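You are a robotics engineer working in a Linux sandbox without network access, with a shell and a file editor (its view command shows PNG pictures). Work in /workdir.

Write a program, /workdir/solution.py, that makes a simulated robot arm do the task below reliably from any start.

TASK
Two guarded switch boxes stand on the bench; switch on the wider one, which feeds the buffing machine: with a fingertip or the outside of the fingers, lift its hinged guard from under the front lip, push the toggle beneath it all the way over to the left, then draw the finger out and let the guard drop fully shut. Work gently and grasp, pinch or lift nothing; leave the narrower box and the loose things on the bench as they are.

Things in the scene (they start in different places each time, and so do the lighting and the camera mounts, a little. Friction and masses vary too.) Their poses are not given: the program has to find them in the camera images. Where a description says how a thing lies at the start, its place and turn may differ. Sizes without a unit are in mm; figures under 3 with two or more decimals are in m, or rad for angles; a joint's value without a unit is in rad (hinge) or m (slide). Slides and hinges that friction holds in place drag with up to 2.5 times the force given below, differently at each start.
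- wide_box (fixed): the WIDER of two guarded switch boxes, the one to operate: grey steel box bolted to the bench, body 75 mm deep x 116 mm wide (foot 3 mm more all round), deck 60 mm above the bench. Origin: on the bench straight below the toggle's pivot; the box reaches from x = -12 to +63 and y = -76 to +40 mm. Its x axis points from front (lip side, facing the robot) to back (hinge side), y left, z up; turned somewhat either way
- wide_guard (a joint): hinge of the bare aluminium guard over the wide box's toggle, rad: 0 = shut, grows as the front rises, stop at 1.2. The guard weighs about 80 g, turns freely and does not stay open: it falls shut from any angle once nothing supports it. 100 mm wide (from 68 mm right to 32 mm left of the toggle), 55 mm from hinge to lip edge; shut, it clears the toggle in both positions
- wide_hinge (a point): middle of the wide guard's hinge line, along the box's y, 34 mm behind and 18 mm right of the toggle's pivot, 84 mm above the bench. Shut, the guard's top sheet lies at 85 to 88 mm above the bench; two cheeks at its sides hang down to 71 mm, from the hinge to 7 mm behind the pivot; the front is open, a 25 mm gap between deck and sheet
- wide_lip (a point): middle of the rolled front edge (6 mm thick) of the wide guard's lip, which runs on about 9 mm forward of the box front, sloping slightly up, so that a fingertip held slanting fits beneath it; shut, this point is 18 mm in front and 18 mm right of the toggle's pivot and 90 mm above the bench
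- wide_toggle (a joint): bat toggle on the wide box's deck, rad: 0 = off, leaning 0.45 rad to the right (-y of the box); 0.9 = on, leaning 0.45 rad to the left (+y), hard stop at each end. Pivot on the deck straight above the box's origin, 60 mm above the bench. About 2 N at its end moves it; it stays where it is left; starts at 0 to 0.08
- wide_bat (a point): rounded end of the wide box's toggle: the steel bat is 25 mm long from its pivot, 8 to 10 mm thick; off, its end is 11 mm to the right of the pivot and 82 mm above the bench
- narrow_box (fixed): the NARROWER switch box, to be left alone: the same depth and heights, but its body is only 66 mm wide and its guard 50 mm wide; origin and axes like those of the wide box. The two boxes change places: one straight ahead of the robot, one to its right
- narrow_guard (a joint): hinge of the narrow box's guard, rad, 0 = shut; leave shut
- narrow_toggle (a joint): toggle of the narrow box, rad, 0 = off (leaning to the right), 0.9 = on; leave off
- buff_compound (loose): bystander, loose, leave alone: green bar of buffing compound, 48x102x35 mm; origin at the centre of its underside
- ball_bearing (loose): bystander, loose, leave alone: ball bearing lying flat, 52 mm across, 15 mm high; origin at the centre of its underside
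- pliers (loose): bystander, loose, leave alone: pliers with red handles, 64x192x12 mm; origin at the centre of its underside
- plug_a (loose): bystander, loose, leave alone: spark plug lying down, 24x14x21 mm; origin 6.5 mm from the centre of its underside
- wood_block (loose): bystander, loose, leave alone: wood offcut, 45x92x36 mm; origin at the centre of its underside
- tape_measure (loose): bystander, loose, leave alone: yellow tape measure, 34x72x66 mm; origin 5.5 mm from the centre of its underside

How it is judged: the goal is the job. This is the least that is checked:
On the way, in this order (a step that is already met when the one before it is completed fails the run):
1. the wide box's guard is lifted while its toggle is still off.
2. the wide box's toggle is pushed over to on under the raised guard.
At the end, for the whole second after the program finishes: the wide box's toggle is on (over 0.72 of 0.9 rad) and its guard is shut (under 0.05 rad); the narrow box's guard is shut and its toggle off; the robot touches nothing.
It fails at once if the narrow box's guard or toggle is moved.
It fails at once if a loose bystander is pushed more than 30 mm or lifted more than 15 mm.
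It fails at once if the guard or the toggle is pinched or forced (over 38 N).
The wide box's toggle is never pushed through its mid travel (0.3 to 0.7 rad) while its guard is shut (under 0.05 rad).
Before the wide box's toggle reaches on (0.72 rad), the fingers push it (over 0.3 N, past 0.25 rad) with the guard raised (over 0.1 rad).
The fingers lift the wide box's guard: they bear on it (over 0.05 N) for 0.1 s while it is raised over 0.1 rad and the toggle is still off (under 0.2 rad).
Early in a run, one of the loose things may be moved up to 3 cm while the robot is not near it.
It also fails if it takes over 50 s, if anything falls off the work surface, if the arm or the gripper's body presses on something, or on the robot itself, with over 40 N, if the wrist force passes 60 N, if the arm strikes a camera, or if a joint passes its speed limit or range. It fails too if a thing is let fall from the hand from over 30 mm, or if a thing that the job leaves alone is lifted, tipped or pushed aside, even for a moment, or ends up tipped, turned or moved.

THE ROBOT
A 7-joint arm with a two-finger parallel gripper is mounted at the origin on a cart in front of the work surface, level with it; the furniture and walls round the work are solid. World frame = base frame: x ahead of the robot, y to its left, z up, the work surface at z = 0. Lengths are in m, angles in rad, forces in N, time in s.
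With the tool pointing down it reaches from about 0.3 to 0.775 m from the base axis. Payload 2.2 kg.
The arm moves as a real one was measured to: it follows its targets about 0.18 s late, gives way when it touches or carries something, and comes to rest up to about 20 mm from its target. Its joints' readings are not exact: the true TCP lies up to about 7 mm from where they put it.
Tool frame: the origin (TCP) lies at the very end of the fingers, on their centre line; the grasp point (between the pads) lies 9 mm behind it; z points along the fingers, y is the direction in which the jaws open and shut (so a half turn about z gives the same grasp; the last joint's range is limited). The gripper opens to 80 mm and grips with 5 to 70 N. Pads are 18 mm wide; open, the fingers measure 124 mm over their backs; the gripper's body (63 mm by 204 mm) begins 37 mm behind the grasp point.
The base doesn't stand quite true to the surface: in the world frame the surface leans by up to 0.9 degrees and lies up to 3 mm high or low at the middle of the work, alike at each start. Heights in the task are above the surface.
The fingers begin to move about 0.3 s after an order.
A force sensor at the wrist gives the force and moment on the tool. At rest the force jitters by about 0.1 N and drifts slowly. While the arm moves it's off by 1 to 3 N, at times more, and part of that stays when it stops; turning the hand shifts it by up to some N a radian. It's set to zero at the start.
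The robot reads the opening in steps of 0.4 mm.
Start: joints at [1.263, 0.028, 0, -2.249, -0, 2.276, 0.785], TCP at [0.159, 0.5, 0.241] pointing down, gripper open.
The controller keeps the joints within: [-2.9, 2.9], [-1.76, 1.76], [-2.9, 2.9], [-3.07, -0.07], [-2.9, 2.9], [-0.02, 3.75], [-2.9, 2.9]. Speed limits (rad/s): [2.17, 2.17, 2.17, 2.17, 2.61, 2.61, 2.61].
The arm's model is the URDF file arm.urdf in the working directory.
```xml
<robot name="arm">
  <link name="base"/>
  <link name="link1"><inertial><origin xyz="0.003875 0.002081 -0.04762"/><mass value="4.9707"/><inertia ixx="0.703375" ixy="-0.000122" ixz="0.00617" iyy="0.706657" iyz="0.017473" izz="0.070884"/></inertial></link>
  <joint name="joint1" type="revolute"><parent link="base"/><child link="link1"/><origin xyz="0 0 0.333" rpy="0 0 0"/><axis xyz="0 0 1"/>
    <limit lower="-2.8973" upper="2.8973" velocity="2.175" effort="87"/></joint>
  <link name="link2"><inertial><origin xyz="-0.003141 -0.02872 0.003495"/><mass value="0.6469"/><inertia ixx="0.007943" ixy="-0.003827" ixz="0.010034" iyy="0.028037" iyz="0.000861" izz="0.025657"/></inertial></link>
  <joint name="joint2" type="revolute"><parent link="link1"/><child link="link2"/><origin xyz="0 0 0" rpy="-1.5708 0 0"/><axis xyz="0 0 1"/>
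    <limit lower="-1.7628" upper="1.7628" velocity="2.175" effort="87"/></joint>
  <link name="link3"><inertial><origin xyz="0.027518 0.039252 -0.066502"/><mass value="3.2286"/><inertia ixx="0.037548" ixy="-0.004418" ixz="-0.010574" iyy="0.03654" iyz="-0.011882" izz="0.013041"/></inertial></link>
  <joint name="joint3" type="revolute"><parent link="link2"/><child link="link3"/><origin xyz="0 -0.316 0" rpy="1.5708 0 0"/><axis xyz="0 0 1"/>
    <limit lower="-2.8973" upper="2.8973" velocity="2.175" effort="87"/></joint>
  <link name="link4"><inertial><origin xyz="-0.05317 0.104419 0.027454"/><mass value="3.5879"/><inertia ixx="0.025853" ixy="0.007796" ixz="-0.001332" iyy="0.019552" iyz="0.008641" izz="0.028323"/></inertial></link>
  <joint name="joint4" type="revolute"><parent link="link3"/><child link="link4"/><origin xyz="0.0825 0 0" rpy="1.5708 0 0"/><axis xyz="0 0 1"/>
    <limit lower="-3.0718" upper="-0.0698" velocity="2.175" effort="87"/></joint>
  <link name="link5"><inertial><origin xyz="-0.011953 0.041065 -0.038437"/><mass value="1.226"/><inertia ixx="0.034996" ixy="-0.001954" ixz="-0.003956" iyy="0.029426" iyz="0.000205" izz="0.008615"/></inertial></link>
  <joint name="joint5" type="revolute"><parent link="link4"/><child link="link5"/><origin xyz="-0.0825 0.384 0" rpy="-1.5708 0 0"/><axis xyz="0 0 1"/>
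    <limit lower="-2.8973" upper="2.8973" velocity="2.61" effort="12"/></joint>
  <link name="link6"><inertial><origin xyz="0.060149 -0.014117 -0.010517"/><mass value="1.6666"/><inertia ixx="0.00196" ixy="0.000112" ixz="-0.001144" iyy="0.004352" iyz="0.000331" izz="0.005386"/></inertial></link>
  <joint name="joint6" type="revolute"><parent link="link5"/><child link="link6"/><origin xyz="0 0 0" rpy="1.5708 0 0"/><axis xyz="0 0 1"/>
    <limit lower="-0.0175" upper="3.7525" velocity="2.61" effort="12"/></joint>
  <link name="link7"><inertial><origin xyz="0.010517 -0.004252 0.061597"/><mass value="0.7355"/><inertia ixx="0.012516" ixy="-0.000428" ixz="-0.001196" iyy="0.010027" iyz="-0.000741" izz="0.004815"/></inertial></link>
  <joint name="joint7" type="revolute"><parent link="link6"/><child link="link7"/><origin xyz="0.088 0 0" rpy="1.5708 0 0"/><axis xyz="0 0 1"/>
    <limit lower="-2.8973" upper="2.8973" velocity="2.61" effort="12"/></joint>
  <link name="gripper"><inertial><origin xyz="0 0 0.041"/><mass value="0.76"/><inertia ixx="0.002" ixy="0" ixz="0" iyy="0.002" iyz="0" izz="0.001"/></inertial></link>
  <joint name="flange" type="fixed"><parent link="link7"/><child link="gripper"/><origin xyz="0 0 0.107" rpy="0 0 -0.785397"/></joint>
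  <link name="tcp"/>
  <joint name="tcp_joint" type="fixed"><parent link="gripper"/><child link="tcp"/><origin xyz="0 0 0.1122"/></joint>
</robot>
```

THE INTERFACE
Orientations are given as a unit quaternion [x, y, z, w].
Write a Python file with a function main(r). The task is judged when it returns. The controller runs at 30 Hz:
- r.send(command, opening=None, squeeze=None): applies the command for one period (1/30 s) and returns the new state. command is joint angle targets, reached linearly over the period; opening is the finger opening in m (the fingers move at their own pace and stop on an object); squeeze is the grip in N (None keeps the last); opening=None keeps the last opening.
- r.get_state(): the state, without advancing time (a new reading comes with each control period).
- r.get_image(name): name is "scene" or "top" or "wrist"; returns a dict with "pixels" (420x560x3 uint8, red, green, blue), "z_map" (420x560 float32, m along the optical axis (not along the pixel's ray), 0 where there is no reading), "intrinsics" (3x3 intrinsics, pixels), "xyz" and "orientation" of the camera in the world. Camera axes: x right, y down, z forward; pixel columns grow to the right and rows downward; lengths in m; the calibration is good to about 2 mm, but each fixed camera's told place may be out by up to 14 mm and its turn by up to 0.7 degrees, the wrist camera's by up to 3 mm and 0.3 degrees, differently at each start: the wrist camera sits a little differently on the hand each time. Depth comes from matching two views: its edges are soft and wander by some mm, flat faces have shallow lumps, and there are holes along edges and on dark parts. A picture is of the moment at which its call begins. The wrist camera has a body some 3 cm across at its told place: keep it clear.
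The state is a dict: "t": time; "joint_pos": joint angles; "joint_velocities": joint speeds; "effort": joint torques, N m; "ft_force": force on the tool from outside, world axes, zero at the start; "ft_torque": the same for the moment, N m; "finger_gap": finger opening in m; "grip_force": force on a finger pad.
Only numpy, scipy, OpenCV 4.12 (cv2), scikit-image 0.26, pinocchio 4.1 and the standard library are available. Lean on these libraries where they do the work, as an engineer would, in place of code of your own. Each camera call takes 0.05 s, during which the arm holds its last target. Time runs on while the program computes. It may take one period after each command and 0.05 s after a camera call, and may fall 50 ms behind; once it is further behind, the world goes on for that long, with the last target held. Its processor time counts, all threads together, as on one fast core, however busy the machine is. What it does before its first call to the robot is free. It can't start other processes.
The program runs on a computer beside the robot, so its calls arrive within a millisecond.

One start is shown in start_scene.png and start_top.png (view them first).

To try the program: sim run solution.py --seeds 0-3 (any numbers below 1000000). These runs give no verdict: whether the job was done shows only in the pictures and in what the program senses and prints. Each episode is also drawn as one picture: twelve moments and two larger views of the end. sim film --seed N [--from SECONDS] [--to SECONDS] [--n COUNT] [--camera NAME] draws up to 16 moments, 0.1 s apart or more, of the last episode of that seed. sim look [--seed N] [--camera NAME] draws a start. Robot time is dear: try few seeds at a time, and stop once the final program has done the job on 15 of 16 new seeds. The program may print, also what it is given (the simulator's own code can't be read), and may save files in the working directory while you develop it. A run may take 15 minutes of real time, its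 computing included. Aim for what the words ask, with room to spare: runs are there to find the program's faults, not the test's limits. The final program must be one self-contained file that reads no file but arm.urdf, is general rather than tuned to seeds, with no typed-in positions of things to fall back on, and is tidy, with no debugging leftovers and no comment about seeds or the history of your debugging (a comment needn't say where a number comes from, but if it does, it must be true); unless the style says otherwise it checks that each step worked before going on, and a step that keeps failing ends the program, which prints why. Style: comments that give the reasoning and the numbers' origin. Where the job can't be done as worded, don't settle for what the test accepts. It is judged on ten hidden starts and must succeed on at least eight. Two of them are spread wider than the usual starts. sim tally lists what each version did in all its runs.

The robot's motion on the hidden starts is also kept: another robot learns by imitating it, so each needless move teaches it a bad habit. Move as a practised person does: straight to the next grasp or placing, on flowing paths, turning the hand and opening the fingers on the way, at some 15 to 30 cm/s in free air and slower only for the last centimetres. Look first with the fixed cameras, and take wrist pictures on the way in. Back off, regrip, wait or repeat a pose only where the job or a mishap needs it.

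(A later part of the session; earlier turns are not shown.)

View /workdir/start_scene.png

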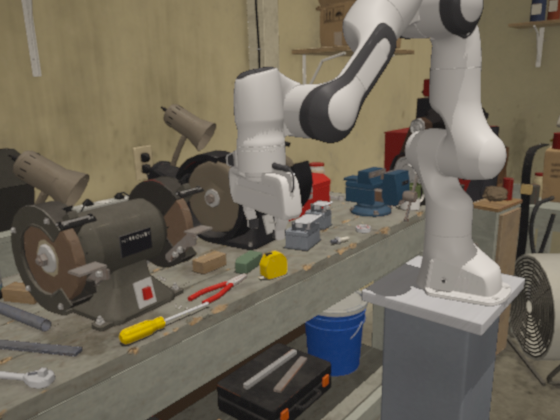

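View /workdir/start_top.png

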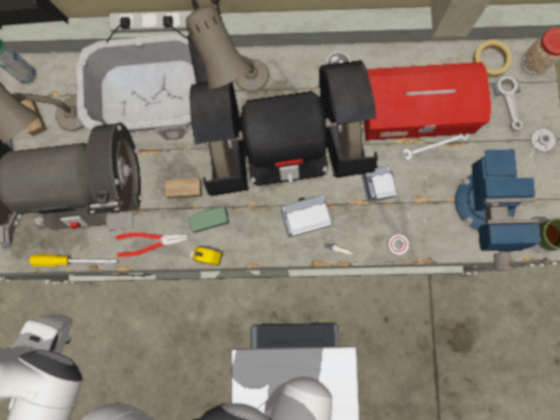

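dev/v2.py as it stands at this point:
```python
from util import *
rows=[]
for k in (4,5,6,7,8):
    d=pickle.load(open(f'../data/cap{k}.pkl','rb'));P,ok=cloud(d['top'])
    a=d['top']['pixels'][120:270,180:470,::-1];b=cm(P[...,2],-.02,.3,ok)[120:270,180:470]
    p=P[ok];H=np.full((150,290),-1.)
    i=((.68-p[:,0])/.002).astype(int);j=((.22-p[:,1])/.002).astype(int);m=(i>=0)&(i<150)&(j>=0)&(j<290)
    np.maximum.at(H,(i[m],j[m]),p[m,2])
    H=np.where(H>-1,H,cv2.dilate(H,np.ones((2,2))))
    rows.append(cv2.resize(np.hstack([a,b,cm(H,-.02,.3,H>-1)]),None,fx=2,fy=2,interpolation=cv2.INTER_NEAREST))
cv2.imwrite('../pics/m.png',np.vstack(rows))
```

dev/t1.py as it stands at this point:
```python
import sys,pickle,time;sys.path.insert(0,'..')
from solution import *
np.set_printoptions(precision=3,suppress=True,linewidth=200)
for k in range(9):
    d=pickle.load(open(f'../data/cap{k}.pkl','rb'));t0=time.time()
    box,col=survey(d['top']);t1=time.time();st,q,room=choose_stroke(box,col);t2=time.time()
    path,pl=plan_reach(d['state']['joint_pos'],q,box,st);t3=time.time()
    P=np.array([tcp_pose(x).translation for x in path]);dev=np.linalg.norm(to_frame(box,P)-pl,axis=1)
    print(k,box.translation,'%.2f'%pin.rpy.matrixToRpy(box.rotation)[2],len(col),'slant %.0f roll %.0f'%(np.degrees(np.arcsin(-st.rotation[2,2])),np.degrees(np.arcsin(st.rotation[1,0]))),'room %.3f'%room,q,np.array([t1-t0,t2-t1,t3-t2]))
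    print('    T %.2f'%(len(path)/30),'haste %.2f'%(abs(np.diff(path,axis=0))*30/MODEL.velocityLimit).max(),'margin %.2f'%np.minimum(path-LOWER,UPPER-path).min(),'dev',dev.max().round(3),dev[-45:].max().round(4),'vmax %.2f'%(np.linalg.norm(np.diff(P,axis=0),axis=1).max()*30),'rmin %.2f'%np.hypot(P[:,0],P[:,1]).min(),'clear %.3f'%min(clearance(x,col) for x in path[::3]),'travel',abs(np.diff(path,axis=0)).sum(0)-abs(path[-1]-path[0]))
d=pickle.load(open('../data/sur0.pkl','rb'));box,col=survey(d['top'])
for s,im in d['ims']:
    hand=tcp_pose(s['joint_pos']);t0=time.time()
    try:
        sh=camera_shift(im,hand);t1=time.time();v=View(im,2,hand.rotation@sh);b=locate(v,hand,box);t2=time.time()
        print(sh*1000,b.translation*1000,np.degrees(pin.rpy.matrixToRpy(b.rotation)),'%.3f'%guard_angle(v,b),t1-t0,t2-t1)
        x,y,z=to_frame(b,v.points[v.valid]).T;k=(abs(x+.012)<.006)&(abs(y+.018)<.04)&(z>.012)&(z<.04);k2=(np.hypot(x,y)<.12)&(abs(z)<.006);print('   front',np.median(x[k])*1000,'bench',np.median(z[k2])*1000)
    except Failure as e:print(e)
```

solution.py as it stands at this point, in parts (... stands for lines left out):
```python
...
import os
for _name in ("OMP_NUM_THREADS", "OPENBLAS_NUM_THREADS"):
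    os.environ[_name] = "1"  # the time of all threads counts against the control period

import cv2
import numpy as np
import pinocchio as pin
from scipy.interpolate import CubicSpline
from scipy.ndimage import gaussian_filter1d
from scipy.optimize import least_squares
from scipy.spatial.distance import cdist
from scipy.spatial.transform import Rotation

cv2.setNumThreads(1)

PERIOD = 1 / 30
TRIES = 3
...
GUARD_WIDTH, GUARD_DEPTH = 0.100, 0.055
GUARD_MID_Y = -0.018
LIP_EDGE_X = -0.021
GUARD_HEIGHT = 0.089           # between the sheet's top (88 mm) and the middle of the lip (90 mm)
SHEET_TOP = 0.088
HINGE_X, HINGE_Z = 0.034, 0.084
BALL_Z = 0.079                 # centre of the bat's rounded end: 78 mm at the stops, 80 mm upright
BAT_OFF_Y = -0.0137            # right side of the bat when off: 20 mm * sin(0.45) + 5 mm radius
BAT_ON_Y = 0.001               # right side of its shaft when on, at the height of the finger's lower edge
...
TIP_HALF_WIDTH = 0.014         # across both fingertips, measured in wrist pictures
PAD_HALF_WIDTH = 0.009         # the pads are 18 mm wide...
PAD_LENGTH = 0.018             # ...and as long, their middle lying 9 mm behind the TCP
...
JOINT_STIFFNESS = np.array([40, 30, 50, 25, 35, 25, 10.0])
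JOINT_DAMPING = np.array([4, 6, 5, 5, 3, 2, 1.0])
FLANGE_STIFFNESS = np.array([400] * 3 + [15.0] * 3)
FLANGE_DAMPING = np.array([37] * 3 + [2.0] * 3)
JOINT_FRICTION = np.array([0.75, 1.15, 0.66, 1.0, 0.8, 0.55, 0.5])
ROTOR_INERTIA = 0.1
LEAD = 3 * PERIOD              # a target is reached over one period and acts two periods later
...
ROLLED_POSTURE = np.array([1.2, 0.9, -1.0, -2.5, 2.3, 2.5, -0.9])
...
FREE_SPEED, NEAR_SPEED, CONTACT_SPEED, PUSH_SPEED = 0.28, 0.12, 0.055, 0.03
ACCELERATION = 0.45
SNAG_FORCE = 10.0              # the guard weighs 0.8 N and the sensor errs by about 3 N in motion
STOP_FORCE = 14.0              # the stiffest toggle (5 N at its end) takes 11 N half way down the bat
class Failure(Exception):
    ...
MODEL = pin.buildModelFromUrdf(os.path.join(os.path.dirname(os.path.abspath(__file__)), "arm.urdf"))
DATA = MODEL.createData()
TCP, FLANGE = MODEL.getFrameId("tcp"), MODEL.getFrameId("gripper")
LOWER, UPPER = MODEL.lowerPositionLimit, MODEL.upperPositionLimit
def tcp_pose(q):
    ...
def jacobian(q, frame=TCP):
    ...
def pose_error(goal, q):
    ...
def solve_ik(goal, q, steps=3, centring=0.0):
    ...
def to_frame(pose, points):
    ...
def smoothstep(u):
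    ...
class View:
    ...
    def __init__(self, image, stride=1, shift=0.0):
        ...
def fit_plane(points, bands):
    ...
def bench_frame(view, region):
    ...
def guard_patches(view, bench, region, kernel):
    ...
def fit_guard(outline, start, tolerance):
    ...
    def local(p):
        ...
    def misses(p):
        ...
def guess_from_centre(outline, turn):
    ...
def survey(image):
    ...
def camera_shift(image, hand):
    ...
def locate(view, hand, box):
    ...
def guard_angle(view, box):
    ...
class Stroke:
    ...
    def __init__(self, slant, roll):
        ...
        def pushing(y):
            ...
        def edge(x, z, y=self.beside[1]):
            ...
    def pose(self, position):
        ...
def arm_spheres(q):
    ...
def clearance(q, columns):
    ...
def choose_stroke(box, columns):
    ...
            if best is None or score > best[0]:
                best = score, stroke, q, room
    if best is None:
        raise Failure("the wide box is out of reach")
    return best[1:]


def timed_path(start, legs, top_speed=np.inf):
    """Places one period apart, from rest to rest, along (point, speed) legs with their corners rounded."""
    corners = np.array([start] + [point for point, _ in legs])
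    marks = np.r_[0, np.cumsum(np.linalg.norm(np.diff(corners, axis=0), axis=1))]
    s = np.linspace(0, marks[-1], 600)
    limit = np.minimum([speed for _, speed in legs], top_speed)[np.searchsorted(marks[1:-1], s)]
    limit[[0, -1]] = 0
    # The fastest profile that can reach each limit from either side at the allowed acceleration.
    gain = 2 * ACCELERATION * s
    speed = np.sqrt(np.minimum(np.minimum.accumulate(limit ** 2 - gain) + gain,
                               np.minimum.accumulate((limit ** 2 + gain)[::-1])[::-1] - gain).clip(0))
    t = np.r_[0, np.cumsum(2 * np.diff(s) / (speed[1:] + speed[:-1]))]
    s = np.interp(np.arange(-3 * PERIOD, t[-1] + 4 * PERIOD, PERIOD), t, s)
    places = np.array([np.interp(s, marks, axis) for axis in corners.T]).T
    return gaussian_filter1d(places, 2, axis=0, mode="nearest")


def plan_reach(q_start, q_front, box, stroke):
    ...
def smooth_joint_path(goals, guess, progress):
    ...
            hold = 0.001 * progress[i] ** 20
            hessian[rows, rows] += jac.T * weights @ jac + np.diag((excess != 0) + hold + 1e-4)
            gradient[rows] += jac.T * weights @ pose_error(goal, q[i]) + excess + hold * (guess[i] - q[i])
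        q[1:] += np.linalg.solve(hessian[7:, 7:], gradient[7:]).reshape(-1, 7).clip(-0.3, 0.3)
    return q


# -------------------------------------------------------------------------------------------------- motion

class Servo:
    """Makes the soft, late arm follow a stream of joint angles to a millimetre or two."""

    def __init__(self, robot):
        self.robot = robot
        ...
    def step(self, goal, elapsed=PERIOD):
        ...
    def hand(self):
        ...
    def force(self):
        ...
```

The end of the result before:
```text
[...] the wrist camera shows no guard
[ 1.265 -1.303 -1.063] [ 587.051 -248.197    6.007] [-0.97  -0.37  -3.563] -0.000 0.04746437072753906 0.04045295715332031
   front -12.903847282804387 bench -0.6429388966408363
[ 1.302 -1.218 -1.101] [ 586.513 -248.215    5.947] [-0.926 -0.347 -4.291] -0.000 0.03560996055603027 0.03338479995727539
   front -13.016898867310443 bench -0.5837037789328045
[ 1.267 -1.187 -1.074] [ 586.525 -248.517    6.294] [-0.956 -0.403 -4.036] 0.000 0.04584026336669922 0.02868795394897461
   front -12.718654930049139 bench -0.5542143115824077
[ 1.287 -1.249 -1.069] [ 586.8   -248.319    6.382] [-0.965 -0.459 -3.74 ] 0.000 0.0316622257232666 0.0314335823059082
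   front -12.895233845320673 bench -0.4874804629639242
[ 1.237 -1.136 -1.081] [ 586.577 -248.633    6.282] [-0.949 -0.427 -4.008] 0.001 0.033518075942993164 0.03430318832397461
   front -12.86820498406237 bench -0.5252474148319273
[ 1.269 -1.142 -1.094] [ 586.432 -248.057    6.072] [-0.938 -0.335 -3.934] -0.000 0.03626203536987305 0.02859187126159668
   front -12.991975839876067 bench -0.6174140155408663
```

```bash
cd /workdir/dev; cat > t2.py <<'E'
import sys,pickle,time;sys.path.insert(0,'..')
import solution as S
from solution import *
np.set_printoptions(precision=2,suppress=True,linewidth=200)
def mk(wp,wr,wl,it):
  def smooth_joint_path(goals, guess, progress):
    n = len(goals)
    bend = np.diff(np.eye(n)[np.r_[0, :n, n - 1]], 2, axis=0); run=np.diff(np.eye(n),axis=0)
    stiffness = np.kron(bend.T @ bend+wl*run.T@run, np.eye(7))
    q = guess.copy()
    for _ in range(it):
        hessian, gradient = stiffness.copy(), -stiffness @ q.ravel()
        for i, goal in enumerate(goals):
            jac, rows = jacobian(q[i]), slice(7 * i, 7 * i + 7)
            weights = np.repeat([wp, wr], 3) +np.repeat([300,5],3) * progress[i] ** 20
            excess = np.clip(q[i], LOWER + 0.2, UPPER - 0.2) - q[i]
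            hold = 0.01 * progress[i] ** 20
            hessian[rows, rows] += jac.T * weights @ jac + np.diag((excess != 0) + hold + 3e-3)
            gradient[rows] += jac.T * weights @ pose_error(goal, q[i]) + excess + hold * (guess[i] - q[i])
        st=np.linalg.solve(hessian[7:, 7:], gradient[7:]).reshape(-1, 7)
        q[1:] += st*.4/max(.4,abs(st).max())
    print('   last',abs(st).max())
    return q
  return smooth_joint_path
for k in (2,1):
  d=pickle.load(open(f'../data/cap{k}.pkl','rb'));box,col=survey(d['top']);st,q,room=choose_stroke(box,col)
  for par in ((10,.01,.05,20),(10,.05,.05,20),(10,.2,.05,20),(10,.05,.2,20)):
    S.smooth_joint_path=mk(*par)
    path,pl=plan_reach(d['state']['joint_pos'],q,box,st)
    T=[tcp_pose(x) for x in path];P=np.array([t.translation for t in T]);dev=np.linalg.norm(to_frame(box,P)-pl,axis=1)
    rot=sum(np.linalg.norm(pin.log3(a.rotation.T@b.rotation)) for a,b in zip(T,T[1:]))
    print(k,par,'T %.2f'%(len(path)/30),'haste %.2f'%(abs(np.diff(path,axis=0))*30/MODEL.velocityLimit).max(),'margin %.2f'%np.minimum(path-LOWER,UPPER-path).min(),'dev',dev.max().round(3),dev[-45:].max().round(4),'rot %.2f/%.2f'%(rot,np.linalg.norm(pin.log3(T[0].rotation.T@T[-1].rotation))),'travel',abs(np.diff(path,axis=0)).sum(0)-abs(path[-1]-path[0]))
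    if par==(10,.05,.05,20):
      for i in range(0,len(path),8):print('      ',path[i],P[i],T[i].rotation[:,2])
E
python3 t2.py
```

```text
   last 0.23937262690757874
2 (10, 0.01, 0.05, 20) T 4.73 haste 0.48 margin 0.18 dev 0.027 0.0008 rot 2.15/1.46 travel [1.89 0.57 1.08 0.71 0.16 2.26 0.24]
   last 0.17651989291950526
2 (10, 0.05, 0.05, 20) T 4.73 haste 0.54 margin 0.18 dev 0.023 0.0008 rot 2.07/1.46 travel [1.63 0.59 1.06 0.8  0.16 2.25 0.34]
       [ 1.26  0.03  0.   -2.25  0.    2.28  0.79] [0.16 0.5  0.24] [-0.   -0.01 -1.  ]
       [ 1.28  0.01 -0.05 -2.3   0.05  2.36  0.72] [0.17 0.5  0.24] [-0.02  0.06 -1.  ]
       [ 1.32 -0.05 -0.16 -2.42  0.18  2.54  0.57] [0.2  0.48 0.24] [-0.03  0.21 -0.98]
       [ 1.38 -0.13 -0.33 -2.58  0.4   2.79  0.34] [0.25 0.44 0.23] [ 0.02  0.38 -0.92]
       [ 1.51 -0.2  -0.52 -2.74  0.72  3.08  0.06] [0.29 0.38 0.22] [ 0.17  0.49 -0.85]
       [ 1.71 -0.24 -0.72 -2.82  1.08  3.36 -0.23] [0.32 0.31 0.21] [ 0.36  0.44 -0.82]
       [ 1.92 -0.23 -0.97 -2.79  1.44  3.54 -0.51] [0.34 0.24 0.19] [ 0.46  0.26 -0.85]
       [ 2.09 -0.11 -1.26 -2.71  1.75  3.57 -0.74] [0.36 0.17 0.17] [ 0.46  0.04 -0.89]
       [ 2.16  0.1  -1.52 -2.69  2.01  3.41 -0.95] [0.37 0.09 0.16] [ 0.45 -0.08 -0.89]
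       [ 2.08  0.33 -1.67 -2.75  2.2   3.1  -1.11] [0.38 0.02 0.15] [ 0.5  -0.06 -0.86]
       [ 1.89  0.52 -1.65 -2.82  2.35  2.76 -1.2 ] [ 0.38 -0.03  0.13] [ 0.6  -0.02 -0.8 ]
       [ 1.68  0.66 -1.47 -2.81  2.48  2.56 -1.2 ] [ 0.4  -0.04  0.11] [ 0.65 -0.01 -0.76]
       [ 1.53  0.76 -1.3  -2.74  2.58  2.48 -1.16] [ 0.42 -0.04  0.09] [ 0.67 -0.01 -0.75]
       [ 1.45  0.83 -1.22 -2.68  2.6   2.46 -1.12] [ 0.44 -0.04  0.07] [ 0.67 -0.02 -0.74]
       [ 1.41  0.86 -1.2  -2.63  2.58  2.46 -1.09] [ 0.45 -0.04  0.07] [ 0.67 -0.02 -0.74]
       [ 1.41  0.85 -1.22 -2.62  2.54  2.48 -1.07] [ 0.46 -0.04  0.08] [ 0.67 -0.02 -0.74]
       [ 1.4   0.85 -1.22 -2.59  2.52  2.48 -1.05] [ 0.47 -0.04  0.08] [ 0.67 -0.02 -0.74]
       [ 1.36  0.88 -1.19 -2.56  2.52  2.48 -1.04] [ 0.48 -0.04  0.08] [ 0.67 -0.02 -0.74]
   last 0.26197103457958415
2 (10, 0.2, 0.05, 20) T 4.73 haste 0.68 margin 0.18 dev 0.04 0.0009 rot 1.88/1.46 travel [1.58 0.52 0.92 0.9  0.22 2.05 0.3 ]
   last 0.11247574049074763
2 (10, 0.05, 0.2, 20) T 4.73 haste 0.50 margin 0.19 dev 0.022 0.0008 rot 2.11/1.46 travel [1.42 0.55 0.94 0.75 0.16 2.22 0.28]
   last 0.00010881248322160375
1 (10, 0.01, 0.05, 20) T 5.63 haste 0.35 margin 0.19 dev 0.002 0.0005 rot 1.52/1.38 travel [0.25 0.77 0.08 1.26 0.06 1.1  0.27]
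   last 0.000100321777211207
1 (10, 0.05, 0.05, 20) T 5.63 haste 0.42 margin 0.18 dev 0.004 0.0005 rot 1.43/1.38 travel [0.37 0.75 0.32 1.28 0.07 1.16 0.28]
       [ 1.26  0.03  0.   -2.25 -0.    2.28  0.79] [0.16 0.5  0.24] [-0.   -0.01 -1.  ]
       [ 1.22  0.02  0.03 -2.27 -0.    2.3   0.77] [0.17 0.5  0.24] [ 0.    0.01 -1.  ]
       [ 1.11 -0.    0.07 -2.31 -0.    2.36  0.74] [0.2  0.48 0.24] [ 0.02  0.04 -1.  ]
       [ 0.96 -0.05  0.1  -2.39  0.    2.43  0.67] [0.25 0.44 0.24] [ 0.05  0.08 -1.  ]
       [ 0.79 -0.12  0.13 -2.5   0.04  2.52  0.57] [0.3  0.38 0.23] [ 0.08  0.11 -0.99]
       [ 0.63 -0.21  0.14 -2.63  0.12  2.62  0.44] [0.33 0.32 0.23] [ 0.12  0.16 -0.98]
       [ 0.48 -0.28  0.14 -2.75  0.25  2.72  0.26] [0.36 0.25 0.22] [ 0.17  0.2  -0.96]
       [ 0.36 -0.32  0.1  -2.84  0.43  2.82  0.03] [0.38 0.18 0.21] [ 0.24  0.23 -0.94]
       [ 0.27 -0.32  0.04 -2.88  0.65  2.89 -0.22] [0.39 0.11 0.2 ] [ 0.31  0.24 -0.92]
       [ 0.21 -0.3  -0.06 -2.88  0.88  2.95 -0.5 ] [0.41 0.03 0.19] [ 0.38  0.23 -0.9 ]
       [ 0.17 -0.24 -0.19 -2.84  1.11  2.96 -0.79] [ 0.41 -0.04  0.18] [ 0.44  0.19 -0.88]
       [ 0.13 -0.15 -0.34 -2.75  1.32  2.91 -1.06] [ 0.42 -0.12  0.17] [ 0.5   0.16 -0.85]
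       [ 0.1  -0.02 -0.5  -2.63  1.5   2.81 -1.29] [ 0.42 -0.19  0.16] [ 0.55  0.13 -0.82]
       [ 0.09  0.14 -0.65 -2.51  1.65  2.67 -1.44] [ 0.43 -0.26  0.14] [ 0.61  0.08 -0.79]
       [ 0.12  0.29 -0.74 -2.42  1.79  2.54 -1.51] [ 0.44 -0.29  0.12] [ 0.65  0.06 -0.76]
       [ 0.17  0.43 -0.77 -2.36  1.91  2.45 -1.52] [ 0.46 -0.29  0.1 ] [ 0.66  0.05 -0.75]
       [ 0.2   0.55 -0.79 -2.31  1.99  2.4  -1.5 ] [ 0.48 -0.29  0.08] [ 0.67  0.05 -0.74]
       [ 0.23  0.61 -0.8  -2.26  2.02  2.38 -1.47] [ 0.5  -0.29  0.07] [ 0.67  0.05 -0.74]
       [ 0.26  0.63 -0.81 -2.23  2.02  2.39 -1.43] [ 0.51 -0.28  0.07] [ 0.67  0.05 -0.74]
       [ 0.27  0.62 -0.82 -2.22  2.    2.4  -1.4 ] [ 0.52 -0.28  0.08] [ 0.67  0.05 -0.74]
       [ 0.27  0.65 -0.81 -2.19  2.    2.4  -1.38] [ 0.53 -0.28  0.08] [ 0.67  0.05 -0.74]
       [ 0.27  0.67 -0.8  -2.18  2.01  2.39 -1.38] [ 0.53 -0.28  0.08] [ 0.67  0.05 -0.74]
   last 7.151153459398602e-05
1 (10, 0.2, 0.05, 20) T 5.63 haste 0.46 margin 0.18 dev 0.005 0.0005 rot 1.40/1.38 travel [0.49 0.76 0.67 1.29 0.11 1.23 0.28]
   last 2.7900752761369664e-07
1 (10, 0.05, 0.2, 20) T 5.63 haste 0.36 margin 0.19 dev 0.004 0.0006 rot 1.48/1.38 travel [0.32 0.74 0.13 1.27 0.05 1.09 0.27]
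```

```bash
cd /workdir/dev; cat > t3.py <<'E'
import sys,pickle,time;sys.path.insert(0,'..')
import solution as S
from solution import *
np.set_printoptions(precision=2,suppress=True,linewidth=200)
def mk(wp,wr,wl,it,pw,wg):
  def smooth_joint_path(goals, guess, progress):
    n = len(goals)
    bend = np.diff(np.eye(n)[np.r_[0, :n, n - 1]], 2, axis=0); run=np.diff(np.eye(n),axis=0)
    stiffness = np.kron(bend.T @ bend+wl*run.T@run, np.eye(7))
    guess=guess[0]+progress[:,None]**pw*(guess[-1]-guess[0])
    q = guess.copy()
    for _ in range(it):
        hessian, gradient = stiffness.copy(), -stiffness @ q.ravel()
        for i, goal in enumerate(goals):
            jac, rows = jacobian(q[i]), slice(7 * i, 7 * i + 7)
            weights = np.repeat([wp, wr], 3) +np.repeat([300,5],3) * progress[i] ** 20
            excess = np.clip(q[i], LOWER + 0.2, UPPER - 0.2) - q[i]
            excess[5]=min(0,wg-q[i,5])
            hold = 0.01 * progress[i] ** 20
            hessian[rows, rows] += jac.T * weights @ jac + np.diag((excess != 0) + hold + 3e-2)
            gradient[rows] += jac.T * weights @ pose_error(goal, q[i]) + excess + hold * (guess[i] - q[i])
        st=np.linalg.solve(hessian[7:, 7:], gradient[7:]).reshape(-1, 7)
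        q[1:] += st*.3/max(.3,abs(st).max())
    print('   last %.3f'%abs(st).max(),'cost %.3f'%(q.ravel()@stiffness@q.ravel()),end=' ')
    return q
  return smooth_joint_path
for k in (2,8,7):
  d=pickle.load(open(f'../data/cap{k}.pkl','rb'));box,col=survey(d['top']);st,q,room=choose_stroke(box,col)
  for par in ((10,.05,.2,60,1,3.5),(10,.05,.2,60,.4,3.5),(10,.05,.2,60,.4,2.9),(10,.05,.2,60,1,2.9),(10,.2,.2,60,.4,2.9),(10,.05,.2,60,.4,2.7)):
    S.smooth_joint_path=mk(*par)
    path,pl=plan_reach(d['state']['joint_pos'],q,box,st)
    T=[tcp_pose(x) for x in path];P=np.array([t.translation for t in T]);dev=np.linalg.norm(to_frame(box,P)-pl,axis=1)
    rot=sum(np.linalg.norm(pin.log3(a.rotation.T@b.rotation)) for a,b in zip(T,T[1:]))
    print(k,par,'T %.2f'%(len(path)/30),'haste %.2f'%(abs(np.diff(path,axis=0))*30/MODEL.velocityLimit).max(),'margin %.2f'%np.minimum(path-LOWER,UPPER-path).min(),'dev',dev.max().round(3),dev[-45:].max().round(4),'rot %.2f/%.2f'%(rot,np.linalg.norm(pin.log3(T[0].rotation.T@T[-1].rotation))),'travel',abs(np.diff(path,axis=0)).sum(0)-abs(path[-1]-path[0]))
    if par==(10,.05,.2,60,.4,2.9) and k==2:
      for i in range(0,len(path),8):print('      ',path[i],P[i],T[i].rotation[:,2])
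E
python3 t3.py
```

```text
   last 0.000 cost 0.297 2 (10, 0.05, 0.2, 60, 1, 3.5) T 4.73 haste 0.50 margin 0.23 dev 0.024 0.0008 rot 2.10/1.46 travel [1.32 0.54 0.9  0.76 0.16 2.15 0.26]
   last 0.000 cost 0.297 2 (10, 0.05, 0.2, 60, 0.4, 3.5) T 4.73 haste 0.50 margin 0.23 dev 0.024 0.0008 rot 2.10/1.46 travel [1.33 0.54 0.9  0.76 0.16 2.15 0.26]
   last 0.000 cost 0.317    last 0.000 cost 0.285    last 0.000 cost 0.265    last 0.000 cost 0.252 2 (10, 0.05, 0.2, 60, 0.4, 2.9) T 5.87 haste 0.68 margin 0.17 dev 0.015 0.0008 rot 1.65/1.46 travel [2.68 0.09 1.42 0.75 0.14 0.68 0.04]
       [ 1.26  0.03  0.   -2.25  0.    2.28  0.79] [0.16 0.5  0.24] [-0.   -0.01 -1.  ]
       [ 1.44  0.04 -0.2  -2.24  0.03  2.26  0.75] [0.17 0.5  0.24] [-0.02 -0.01 -1.  ]
       [ 1.71  0.05 -0.54 -2.23  0.07  2.23  0.68] [0.2  0.48 0.24] [-0.05 -0.03 -1.  ]
       [ 2.    0.08 -0.93 -2.23  0.15  2.19  0.59] [0.23 0.46 0.23] [-0.09 -0.05 -1.  ]
       [ 2.28  0.19 -1.3  -2.25  0.27  2.17  0.49] [0.27 0.43 0.22] [-0.1  -0.07 -0.99]
       [ 2.5   0.36 -1.6  -2.34  0.44  2.2   0.38] [0.29 0.39 0.22] [-0.04 -0.06 -1.  ]
       [ 2.63  0.54 -1.78 -2.48  0.64  2.28  0.27] [0.31 0.34 0.22] [ 0.06 -0.01 -1.  ]
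       [ 2.69  0.68 -1.86 -2.62  0.87  2.38  0.15] [0.32 0.29 0.21] [ 0.17  0.05 -0.98]
       [ 2.69  0.76 -1.87 -2.74  1.09  2.47  0.03] [0.33 0.25 0.21] [ 0.27  0.09 -0.96]
       [ 2.65  0.81 -1.85 -2.82  1.32  2.54 -0.1 ] [0.35 0.2  0.2 ] [ 0.36  0.12 -0.93]
       [ 2.58  0.82 -1.81 -2.87  1.53  2.6  -0.24] [0.36 0.16 0.19] [ 0.43  0.11 -0.9 ]
       [ 2.47  0.82 -1.76 -2.89  1.75  2.64 -0.39] [0.37 0.12 0.18] [ 0.49  0.1  -0.87]
       [ 2.33  0.81 -1.72 -2.9   1.95  2.65 -0.55] [0.37 0.07 0.17] [ 0.54  0.06 -0.84]
       [ 2.17  0.82 -1.67 -2.91  2.14  2.61 -0.72] [0.38 0.03 0.16] [ 0.59  0.03 -0.81]
       [ 1.98  0.83 -1.6  -2.9   2.3   2.53 -0.87] [ 0.38 -0.02  0.14] [ 0.63  0.   -0.78]
       [ 1.78  0.85 -1.48 -2.86  2.43  2.46 -0.97] [ 0.39 -0.04  0.12] [ 0.65 -0.01 -0.76]
       [ 1.63  0.87 -1.34 -2.79  2.54  2.43 -1.02] [ 0.41 -0.04  0.09] [ 0.67 -0.01 -0.75]
       [ 1.51  0.89 -1.25 -2.71  2.58  2.42 -1.05] [ 0.43 -0.04  0.08] [ 0.67 -0.02 -0.74]
       [ 1.44  0.89 -1.21 -2.65  2.58  2.44 -1.06] [ 0.45 -0.04  0.07] [ 0.67 -0.02 -0.74]
       [ 1.42  0.88 -1.21 -2.62  2.55  2.46 -1.05] [ 0.46 -0.04  0.08] [ 0.67 -0.02 -0.74]
       [ 1.42  0.86 -1.23 -2.6   2.52  2.48 -1.05] [ 0.47 -0.04  0.08] [ 0.67 -0.02 -0.74]
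       [ 1.38  0.88 -1.2  -2.57  2.52  2.48 -1.04] [ 0.48 -0.04  0.08] [ 0.67 -0.02 -0.74]
   last 0.001 cost 0.292 2 (10, 0.05, 0.2, 60, 1, 2.9) T 4.73 haste 0.61 margin 0.24 dev 0.064 0.0008 rot 1.98/1.46 travel [1.17 0.77 0.91 0.76 0.15 0.98 0.2 ]
   last 0.000 cost 0.351    last 0.000 cost 0.295    last 0.000 cost 0.260    last 0.000 cost 0.243 2 (10, 0.2, 0.2, 60, 0.4, 2.9) T 6.47 haste 0.69 margin 0.17 dev 0.021 0.0008 rot 1.53/1.46 travel [2.71 0.17 1.35 0.7  0.14 0.6  0.05]
   last 0.000 cost 0.317    last 0.000 cost 0.285    last 0.000 cost 0.265    last 0.000 cost 0.252 2 (10, 0.05, 0.2, 60, 0.4, 2.7) T 5.87 haste 0.68 margin 0.17 dev 0.015 0.0009 rot 1.65/1.46 travel [2.68 0.09 1.42 0.75 0.14 0.68 0.04]
   last 0.000 cost 0.299 8 (10, 0.05, 0.2, 60, 1, 3.5) T 4.17 haste 0.52 margin 0.24 dev 0.021 0.0007 rot 2.00/1.43 travel [0.68 0.39 0.5  0.51 0.22 1.85 0.3 ]
   last 0.000 cost 0.299 8 (10, 0.05, 0.2, 60, 0.4, 3.5) T 4.17 haste 0.52 margin 0.24 dev 0.021 0.0007 rot 2.00/1.43 travel [0.68 0.39 0.5  0.51 0.22 1.85 0.31]
   last 0.000 cost 0.341    last 0.000 cost 0.292    last 0.000 cost 0.255    last 0.000 cost 0.237 8 (10, 0.05, 0.2, 60, 0.4, 2.9) T 5.37 haste 0.68 margin 0.17 dev 0.016 0.0007 rot 1.61/1.43 travel [1.55 0.05 1.29 0.67 0.14 0.4  0.  ]
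   last 0.000 cost 0.341    last 0.000 cost 0.292    last 0.000 cost 0.255    last 0.000 cost 0.237 8 (10, 0.05, 0.2, 60, 1, 2.9) T 5.33 haste 0.68 margin 0.17 dev 0.016 0.0007 rot 1.61/1.43 travel [ 1.55  0.05  1.29  0.67  0.14  0.4  -0.  ]
   last 0.000 cost 0.360    last 0.000 cost 0.297    last 0.000 cost 0.254    last 0.000 cost 0.232 
Traceback (most recent call last):
  File "/workdir/dev/t3.py", line 31, in <module>
    path,pl=plan_reach(d['state']['joint_pos'],q,box,st)
            ~~~~~~~~~~^^^^^^^^^^^^^^^^^^^^^^^^^^^^^^^^^^
  File "/workdir/dev/../solution.py", line 399, in plan_reach
    raise Failure("found no path to the box within the joints' speed limits")
solution.Failure: found no path to the box within the joints' speed limits
```

```bash
cd /workdir/dev; python3 - <<'E'
s=open('../solution.py').read()
a=s.index('def timed_path');b=s.index('# -------------------------------------------------------------------------------------------------- motion')
s=s[:a]+'''def timed_path(start, legs):
    """Places one period apart, from rest to rest, along (point, speed) legs with their corners rounded."""
    corners = np.array([start] + [point for point, _ in legs])
    marks = np.r_[0, np.cumsum(np.linalg.norm(np.diff(corners, axis=0), axis=1))]
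    s = np.linspace(0, marks[-1], 600)
    limit = np.array([speed for _, speed in legs])[np.searchsorted(marks[1:-1], s)]
    limit[[0, -1]] = 0
    # The fastest profile that can reach each limit from either side at the allowed acceleration.
    gain = 2 * ACCELERATION * s
    speed = np.sqrt(np.minimum(np.minimum.accumulate(limit ** 2 - gain) + gain,
                               np.minimum.accumulate((limit ** 2 + gain)[::-1])[::-1] - gain).clip(0))
    t = np.r_[0, np.cumsum(2 * np.diff(s) / (speed[1:] + speed[:-1]))]
    s = np.interp(np.arange(-2 * PERIOD, t[-1] + 3 * PERIOD, PERIOD), t, s)
    places = np.array([np.interp(s, marks, axis) for axis in corners.T]).T
    return gaussian_filter1d(places, 2, axis=0, mode="nearest")


def plan_reach(q_start, q_front, box, stroke):
    """One flowing joint path (a row per period) from the start, through the gate, to the front of the lip."""
    start = box.actInv(tcp_pose(q_start))
    # A curve that swings round the base, keeps its height over the bench and leads into the way in.
    front = stroke.way_in[0][0]
    span = np.linalg.norm(stroke.gate - start.translation)
    round_base = box.rotation.T @ np.cross(tcp_pose(q_start).translation, [0, 0, 1])
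    handles = [start.translation, start.translation + 0.35 * span * round_base / np.linalg.norm(round_base),
               stroke.gate - 0.6 * (front - stroke.gate) + [0, 0.1 * span, 0.02], stroke.gate]
    u = np.linspace(0, 1, 30)[1:, None]
    curve = sum(w * u ** i * (1 - u) ** (3 - i) * p for i, (w, p) in enumerate(zip((1, 3, 3, 1), handles)))
    places = timed_path(start.translation, [(point, FREE_SPEED) for point in curve] + stroke.way_in)

    knots = np.linspace(0, len(places) - 1, len(places) // 5).round().astype(int)
    progress = smoothstep(knots / np.linalg.norm(places - front, axis=1).argmin())
    turn = pin.log3(start.rotation.T @ stroke.rotation)
    goals = [box * pin.SE3(start.rotation @ pin.exp3(turn * part), places[i]) for i, part in zip(knots, progress)]
    # The elbow can lean over early or late; which is smoother depends on where the box stands.
    options = [smooth_joint_path(goals, q_start + progress[:, None] ** power * (q_front - q_start), progress)
               for power in POW]
    if DBG:print([round(o[0],3) for o in options],end=' ')
    spline = CubicSpline(knots, min(options, key=lambda option: option[0])[1], bc_type="clamped")

    # Stretch time wherever a joint would pass 70 % of its speed limit.
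    ticks = np.arange(len(places))
    haste = (np.abs(spline(ticks, 1)) / PERIOD / MODEL.velocityLimit).max(axis=1)
    clock = np.cumsum(gaussian_filter1d(maximum_filter1d(np.maximum(haste / 0.7, 1), 7), 2))
    return spline(np.interp(np.arange(clock[0], clock[-1] + 1), clock, ticks))

POW=(.4,1.5);DBG=0;WR=.2;CAP=2.9;WL=.2;IT=20
def smooth_joint_path(goals, guess, progress):
    """The cost and angles of the shortest, smoothest joint path through the goal poses (Gauss-Newton).

    Poses count loosely in free air (progress < 1) and strictly at the box. The first row stays as it is.
    """
    n = len(goals)
    run = np.diff(np.eye(n), axis=0)
    bend = np.diff(np.eye(n)[np.r_[0, :n, n - 1]], 2, axis=0)  # repeated ends: at rest before and after
    stiffness = np.kron(bend.T @ bend + WL * run.T @ run, np.eye(7))
    strictness = progress ** 20
    lower, upper = LOWER + 0.22, UPPER - 0.22
    upper[5] = CAP  # short of pi, where joints 5 and 7 line up
    q = guess.copy()
    for _ in range(IT):
        hessian, gradient = stiffness.copy(), -stiffness @ q.ravel()
        cost = -gradient @ q.ravel()
        for i, goal in enumerate(goals):
            jac, error, rows = jacobian(q[i]), pose_error(goal, q[i]), slice(7 * i, 7 * i + 7)
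            weights = np.repeat([30 + 300 * strictness[i], WR + 10 * strictness[i]], 3)
            excess = q[i].clip(lower, upper) - q[i]
            hold = 0.02 * strictness[i]
            hessian[rows, rows] += jac.T * weights @ jac + np.diag(3.0 * (excess != 0) + hold + 0.02)
            gradient[rows] += jac.T * weights @ error + 3 * excess + hold * (guess[i] - q[i])
            cost += weights @ error ** 2 + 3 * excess @ excess
        step = np.linalg.solve(hessian[7:, 7:], gradient[7:]).reshape(-1, 7)
        q[1:] += step * 0.4 / max(np.abs(step).max(), 0.4)
    return cost, q


'''+s[b:]
s=s.replace("import gaussian_filter1d","import gaussian_filter1d, maximum_filter1d")
open('../solution.py','w').write(s)
E
cat > t4.py <<'E'
import sys,pickle,time;sys.path.insert(0,'..')
import solution as S
from solution import *
np.set_printoptions(precision=2,suppress=True,linewidth=200)
q0=np.array([1.263,0.034,0,-2.249,0,2.276,.785]);S.DBG=1
for a in sys.argv[1:]:exec('S.'+a)
for x,y,yaw in((.42,.17,.1),(.44,.15,0),(.48,.07,-.06),(.45,.05,-.35),(.45,.05,.3),(.42,0,-.3),(.46,-.07,-.35),(.46,-.07,.2),(.43,-.1,-.45),(.5,-.16,-.24),(.47,-.2,.19),(.47,-.3,-.2),(.52,-.25,.1),(.6,-.24,-.05),(.56,-.2,.4),(.63,-.3,-.3)):
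    box=pin.SE3(pin.rpy.rpyToMatrix(0,0,float(yaw)),np.array([x,y,0.]))
    try:st,q,room=choose_stroke(box,np.zeros((0,3)))
    except Failure as e:print(x,y,yaw,e);continue
    t0=time.time();path=plan_reach(q0,q,box,st);t0=time.time()-t0
    T=[tcp_pose(x) for x in path];P=np.array([t.translation for t in T]);dP=np.linalg.norm(np.diff(P,axis=0),axis=1)
    rot=sum(np.linalg.norm(pin.log3(a.rotation.T@b.rotation)) for a,b in zip(T,T[1:]))
    ex=abs(np.diff(path,axis=0)).sum(0)-abs(path[-1]-path[0])
    print((x,y,yaw),'c %.2f T %.2f'%(t0,len(path)/30),'haste %.2f'%(abs(np.diff(path,axis=0))*30/MODEL.velocityLimit).max(),'acc %.1f'%(abs(np.diff(path,2,axis=0)).max()*900),'mg %.2f'%np.minimum(path-LOWER,UPPER-path).min(),'len %.2f v %.2f'%(dP.sum()/np.linalg.norm(P[-1]-P[0]),dP.max()*30),'rot %.2f'%(rot/np.linalg.norm(pin.log3(T[0].rotation.T@T[-1].rotation))),'ex %.1f'%ex.sum(),'q1max %.2f q6max %.2f'%(path[:,0].max(),path[:,5].max()),path[-1])
E
python3 t4.py; echo; python3 t4.py CAP=3.5 IT=40;echo; python3 t4.py WR=.5 IT=40
```

```text
[np.float64(0.743), np.float64(1.132)] (0.42, 0.17, 0.1) c 0.18 T 4.30 haste 0.70 acc 13.0 mg 0.16 len 1.20 v 0.31 rot 1.13 ex 3.7 q1max 2.70 q6max 2.60 [ 2.02  1.18 -1.18 -2.63  2.54  2.55 -0.48]
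[np.float64(0.678), np.float64(1.202)] (0.44, 0.15, 0) c 0.16 T 4.33 haste 0.70 acc 15.7 mg 0.18 len 1.18 v 0.30 rot 1.11 ex 3.8 q1max 2.69 q6max 2.61 [ 1.94  1.19 -1.17 -2.59  2.5   2.59 -0.41]
[np.float64(0.601), np.float64(1.172)] (0.48, 0.07, -0.06) c 0.17 T 4.60 haste 0.70 acc 13.1 mg 0.19 len 1.16 v 0.30 rot 1.10 ex 4.3 q1max 2.63 q6max 2.53 [ 1.65  1.12 -1.19 -2.54  2.52  2.53 -0.63]
[np.float64(0.616), np.float64(1.301)] (0.45, 0.05, -0.35) c 0.16 T 4.53 haste 0.70 acc 13.7 mg 0.17 len 1.14 v 0.30 rot 1.07 ex 4.3 q1max 2.69 q6max 2.75 [ 1.78  1.21 -1.14 -2.6   2.44  2.69 -0.19]
[np.float64(0.542), np.float64(0.542)] (0.45, 0.05, 0.3) c 0.21 T 4.57 haste 0.65 acc 3.3 mg 0.18 len 1.21 v 0.30 rot 1.15 ex 4.9 q1max 1.26 q6max 2.92 [ 1.18  0.48 -1.04 -2.58  2.46  2.54 -1.56]
[np.float64(0.917), np.float64(1.85)] (0.42, 0, -0.3) c 0.21 T 4.70 haste 0.70 acc 15.4 mg 0.14 len 1.15 v 0.30 rot 1.12 ex 5.5 q1max 2.70 q6max 2.90 [ 1.75  1.21 -1.17 -2.73  2.57  2.53 -0.42]
[np.float64(0.66), np.float64(1.599)] (0.46, -0.07, -0.35) c 0.22 T 4.97 haste 0.70 acc 14.0 mg 0.16 len 1.14 v 0.30 rot 1.08 ex 5.3 q1max 2.67 q6max 2.65 [ 1.41  1.13 -1.2  -2.6   2.54  2.5  -0.63]
[np.float64(0.471), np.float64(0.47)] (0.46, -0.07, 0.2) c 0.19 T 4.97 haste 0.57 acc 3.3 mg 0.16 len 1.19 v 0.32 rot 1.09 ex 4.6 q1max 1.26 q6max 2.91 [ 0.76  0.45 -0.94 -2.53  2.28  2.49 -1.6 ]
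[np.float64(0.823), np.float64(1.877)] (0.43, -0.1, -0.45) c 0.17 T 5.03 haste 0.70 acc 14.3 mg 0.15 len 1.14 v 0.31 rot 1.10 ex 6.3 q1max 2.69 q6max 2.89 [ 1.42  1.16 -1.2  -2.67  2.57  2.49 -0.58]
[np.float64(0.592), np.float64(0.592)] (0.5, -0.16, -0.24) c 0.19 T 5.17 haste 0.59 acc 3.8 mg 0.20 len 1.13 v 0.30 rot 1.09 ex 5.7 q1max 1.26 q6max 2.93 [ 0.81  0.75 -1.05 -2.39  2.44  2.55 -1.2 ]
[np.float64(0.339), np.float64(0.339)] (0.47, -0.2, 0.19) c 0.20 T 5.43 haste 0.47 acc 2.7 mg 0.18 len 1.18 v 0.31 rot 1.08 ex 4.2 q1max 1.26 q6max 2.77 [ 0.38  0.55 -0.88 -2.37  2.01  2.34 -1.54]
[np.float64(0.377), np.float64(0.378)] (0.47, -0.3, -0.2) c 0.22 T 5.67 haste 0.46 acc 3.4 mg 0.17 len 1.14 v 0.30 rot 1.05 ex 5.0 q1max 1.26 q6max 2.91 [ 0.24  0.64 -0.85 -2.26  2.16  2.47 -1.38]
[np.float64(0.255), np.float64(0.255)] (0.52, -0.25, 0.1) c 0.22 T 5.63 haste 0.42 acc 2.4 mg 0.20 len 1.15 v 0.30 rot 1.04 ex 4.0 q1max 1.26 q6max 2.90 [ 0.23  0.65 -0.79 -2.18  1.98  2.38 -1.4 ]
[np.float64(0.26), np.float64(0.26)] (0.6, -0.24, -0.05) c 0.22 T 5.63 haste 0.41 acc 2.1 mg 0.31 len 1.12 v 0.29 rot 1.05 ex 3.1 q1max 1.26 q6max 2.91 [ 0.26  0.77 -0.72 -1.97  2.05  2.56 -1.18]
[np.float64(0.211), np.float64(0.211)] (0.56, -0.2, 0.4) c 0.22 T 5.60 haste 0.40 acc 2.0 mg 0.26 len 1.17 v 0.29 rot 1.05 ex 3.6 q1max 1.26 q6max 2.85 [ 0.22  0.68 -0.72 -2.07  1.8   2.28 -1.42]
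[np.float64(0.296), np.float64(0.296)] (0.63, -0.3, -0.3) c 0.29 T 5.80 haste 0.45 acc 2.0 mg 0.37 len 1.10 v 0.30 rot 1.05 ex 2.6 q1max 1.26 q6max 2.91 [ 0.19  0.89 -0.71 -1.8   2.06  2.7  -0.94]

[np.float64(0.741), np.float64(0.741)] (0.42, 0.17, 0.1) c 0.36 T 4.07 haste 0.60 acc 6.2 mg 0.23 len 1.18 v 0.30 rot 1.43 ex 4.6 q1max 2.32 q6max 3.52 [ 2.02  1.17 -1.18 -2.63  2.54  2.55 -0.49]
[np.float64(0.69), np.float64(0.69)] (0.44, 0.15, 0) c 0.53 T 4.10 haste 0.60 acc 6.2 mg 0.24 len 1.16 v 0.30 rot 1.37 ex 4.4 q1max 2.22 q6max 3.51 [ 1.94  1.18 -1.17 -2.58  2.51  2.6  -0.42]
[np.float64(0.663), np.float64(0.664)] (0.48, 0.07, -0.06) c 0.58 T 4.43 haste 0.57 acc 4.3 mg 0.24 len 1.14 v 0.30 rot 1.35 ex 5.1 q1max 2.00 q6max 3.51 [ 1.65  1.11 -1.19 -2.54  2.52  2.54 -0.65]
[np.float64(0.652), np.float64(0.652)] (0.45, 0.05, -0.35) c 0.50 T 4.37 haste 0.56 acc 4.5 mg 0.22 len 1.12 v 0.30 rot 1.26 ex 4.3 q1max 2.09 q6max 3.54 [ 1.78  1.2  -1.14 -2.6   2.45  2.69 -0.2 ]
[np.float64(0.499), np.float64(0.498)] (0.45, 0.05, 0.3) c 0.52 T 4.57 haste 0.59 acc 3.3 mg 0.19 len 1.21 v 0.30 rot 1.22 ex 4.6 q1max 1.26 q6max 3.20 [ 1.19  0.49 -1.05 -2.58  2.46  2.53 -1.55]
[np.float64(0.849), np.float64(0.849)] (0.42, 0, -0.3) c 0.53 T 4.50 haste 0.60 acc 5.5 mg 0.17 len 1.14 v 0.31 rot 1.35 ex 5.5 q1max 2.20 q6max 3.55 [ 1.76  1.22 -1.17 -2.73  2.57  2.52 -0.41]
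[np.float64(0.758), np.float64(0.758)] (0.46, -0.07, -0.35) c 0.72 T 4.80 haste 0.56 acc 4.0 mg 0.21 len 1.13 v 0.31 rot 1.30 ex 5.9 q1max 1.96 q6max 3.54 [ 1.41  1.13 -1.2  -2.6   2.54  2.5  -0.63]
[np.float64(0.459), np.float64(0.459)] (0.46, -0.07, 0.2) c 0.64 T 4.97 haste 0.55 acc 3.0 mg 0.17 len 1.19 v 0.31 rot 1.18 ex 4.3 q1max 1.26 q6max 3.19 [ 0.77  0.45 -0.94 -2.53  2.28  2.49 -1.6 ]
[np.float64(0.858), np.float64(0.851)] (0.43, -0.1, -0.45) c 0.43 T 4.83 haste 0.59 acc 4.3 mg 0.18 len 1.13 v 0.31 rot 1.31 ex 6.2 q1max 2.02 q6max 3.55 [ 1.42  1.16 -1.2  -2.67  2.57  2.49 -0.57]
[np.float64(0.5), np.float64(0.5)] (0.5, -0.16, -0.24) c 0.52 T 5.17 haste 0.52 acc 3.3 mg 0.19 len 1.13 v 0.31 rot 1.14 ex 5.0 q1max 1.26 q6max 3.31 [ 0.82  0.76 -1.06 -2.39  2.44  2.54 -1.19]
[np.float64(0.339), np.float64(0.339)] (0.47, -0.2, 0.19) c 0.74 T 5.43 haste 0.47 acc 2.7 mg 0.18 len 1.18 v 0.31 rot 1.08 ex 4.2 q1max 1.26 q6max 2.77 [ 0.38  0.55 -0.88 -2.37  2.01  2.34 -1.54]
[np.float64(0.376), np.float64(0.376)] (0.47, -0.3, -0.2) c 0.57 T 5.67 haste 0.45 acc 3.4 mg 0.17 len 1.14 v 0.30 rot 1.05 ex 5.0 q1max 1.26 q6max 2.97 [ 0.24  0.64 -0.85 -2.26  2.16  2.47 -1.38]
[np.float64(0.255), np.float64(0.255)] (0.52, -0.25, 0.1) c 0.54 T 5.63 haste 0.42 acc 2.4 mg 0.20 len 1.15 v 0.30 rot 1.04 ex 4.0 q1max 1.26 q6max 2.91 [ 0.23  0.65 -0.79 -2.18  1.98  2.38 -1.4 ]
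[np.float64(0.246), np.float64(0.246)] (0.6, -0.24, -0.05) c 0.70 T 5.63 haste 0.40 acc 2.0 mg 0.28 len 1.12 v 0.29 rot 1.05 ex 3.4 q1max 1.26 q6max 3.05 [ 0.26  0.77 -0.72 -1.97  2.05  2.56 -1.18]
[np.float64(0.211), np.float64(0.211)] (0.56, -0.2, 0.4) c 0.69 T 5.60 haste 0.40 acc 2.0 mg 0.26 len 1.17 v 0.29 rot 1.05 ex 3.6 q1max 1.26 q6max 2.85 [ 0.22  0.68 -0.72 -2.07  1.8   2.28 -1.42]
[np.float64(0.256), np.float64(0.256)] (0.63, -0.3, -0.3) c 0.82 T 5.80 haste 0.42 acc 2.0 mg 0.32 len 1.10 v 0.29 rot 1.05 ex 3.2 q1max 1.26 q6max 3.14 [ 0.19  0.89 -0.71 -1.8   2.06  2.7  -0.94]

[np.float64(0.803), np.float64(0.803)] (0.42, 0.17, 0.1) c 0.92 T 4.30 haste 0.70 acc 12.7 mg 0.16 len 1.21 v 0.31 rot 1.07 ex 3.6 q1max 2.71 q6max 2.63 [ 2.02  1.18 -1.18 -2.63  2.54  2.55 -0.48]
[np.float64(0.728), np.float64(0.728)] (0.44, 0.15, 0) c 0.60 T 4.33 haste 0.70 acc 16.2 mg 0.18 len 1.19 v 0.32 rot 1.06 ex 3.7 q1max 2.71 q6max 2.63 [ 1.94  1.19 -1.17 -2.59  2.5   2.59 -0.41]
[np.float64(0.64), np.float64(0.64)] (0.48, 0.07, -0.06) c 0.49 T 4.63 haste 0.70 acc 13.1 mg 0.20 len 1.17 v 0.30 rot 1.05 ex 4.3 q1max 2.68 q6max 2.55 [ 1.65  1.12 -1.19 -2.54  2.52  2.53 -0.63]
[np.float64(0.657), np.float64(0.657)] (0.45, 0.05, -0.35) c 0.43 T 4.57 haste 0.70 acc 14.0 mg 0.17 len 1.15 v 0.30 rot 1.04 ex 4.1 q1max 2.70 q6max 2.76 [ 1.78  1.21 -1.14 -2.6   2.44  2.69 -0.19]
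[np.float64(0.621), np.float64(0.62)] (0.45, 0.05, 0.3) c 0.30 T 4.57 haste 0.70 acc 4.7 mg 0.17 len 1.21 v 0.29 rot 1.07 ex 5.9 q1max 1.26 q6max 2.92 [ 1.18  0.47 -1.03 -2.58  2.46  2.54 -1.56]
[np.float64(0.967), np.float64(0.967)] (0.42, 0, -0.3) c 0.34 T 4.73 haste 0.70 acc 16.2 mg 0.14 len 1.16 v 0.32 rot 1.07 ex 5.2 q1max 2.71 q6max 2.91 [ 1.75  1.21 -1.17 -2.73  2.57  2.53 -0.42]
[np.float64(0.7), np.float64(0.7)] (0.46, -0.07, -0.35) c 0.34 T 5.00 haste 0.70 acc 15.1 mg 0.17 len 1.15 v 0.31 rot 1.05 ex 5.2 q1max 2.70 q6max 2.68 [ 1.41  1.13 -1.2  -2.6   2.54  2.5  -0.63]
[np.float64(0.519), np.float64(0.519)] (0.46, -0.07, 0.2) c 0.42 T 4.97 haste 0.62 acc 4.5 mg 0.15 len 1.19 v 0.31 rot 1.04 ex 5.4 q1max 1.26 q6max 2.92 [ 0.76  0.45 -0.93 -2.53  2.28  2.49 -1.6 ]
[np.float64(0.866), np.float64(0.867)] (0.43, -0.1, -0.45) c 0.37 T 5.03 haste 0.70 acc 15.4 mg 0.15 len 1.15 v 0.31 rot 1.06 ex 6.1 q1max 2.71 q6max 2.89 [ 1.42  1.16 -1.2  -2.67  2.57  2.49 -0.58]
[np.float64(0.697), np.float64(0.697)] (0.5, -0.16, -0.24) c 0.40 T 5.17 haste 0.68 acc 5.8 mg 0.19 len 1.13 v 0.30 rot 1.06 ex 7.7 q1max 1.26 q6max 2.93 [ 0.8   0.74 -1.04 -2.39  2.44  2.56 -1.21]
[np.float64(0.382), np.float64(0.382)] (0.47, -0.2, 0.19) c 0.43 T 5.43 haste 0.49 acc 3.5 mg 0.16 len 1.18 v 0.31 rot 1.04 ex 4.9 q1max 1.26 q6max 2.83 [ 0.38  0.55 -0.87 -2.37  2.01  2.34 -1.54]
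[np.float64(0.418), np.float64(0.419)] (0.47, -0.3, -0.2) c 0.48 T 5.67 haste 0.48 acc 4.5 mg 0.17 len 1.14 v 0.30 rot 1.03 ex 6.1 q1max 1.26 q6max 2.91 [ 0.23  0.64 -0.85 -2.26  2.16  2.47 -1.38]
[np.float64(0.278), np.float64(0.278)] (0.52, -0.25, 0.1) c 0.46 T 5.63 haste 0.46 acc 2.9 mg 0.19 len 1.15 v 0.30 rot 1.03 ex 4.5 q1max 1.26 q6max 2.91 [ 0.23  0.65 -0.78 -2.18  1.98  2.39 -1.4 ]
[np.float64(0.306), np.float64(0.306)] (0.6, -0.24, -0.05) c 0.48 T 5.63 haste 0.46 acc 2.5 mg 0.30 len 1.12 v 0.29 rot 1.03 ex 3.5 q1max 1.26 q6max 2.92 [ 0.26  0.77 -0.72 -1.97  2.05  2.56 -1.18]
[np.float64(0.223), np.float64(0.223)] (0.56, -0.2, 0.4) c 0.59 T 5.60 haste 0.43 acc 2.1 mg 0.25 len 1.17 v 0.29 rot 1.03 ex 3.8 q1max 1.26 q6max 2.88 [ 0.22  0.68 -0.72 -2.07  1.8   2.28 -1.42]
[np.float64(0.385), np.float64(0.385)] (0.63, -0.3, -0.3) c 0.61 T 5.80 haste 0.52 acc 2.3 mg 0.36 len 1.10 v 0.30 rot 1.04 ex 2.8 q1max 1.26 q6max 2.93 [ 0.19  0.89 -0.71 -1.8   2.06  2.7  -0.94]
```

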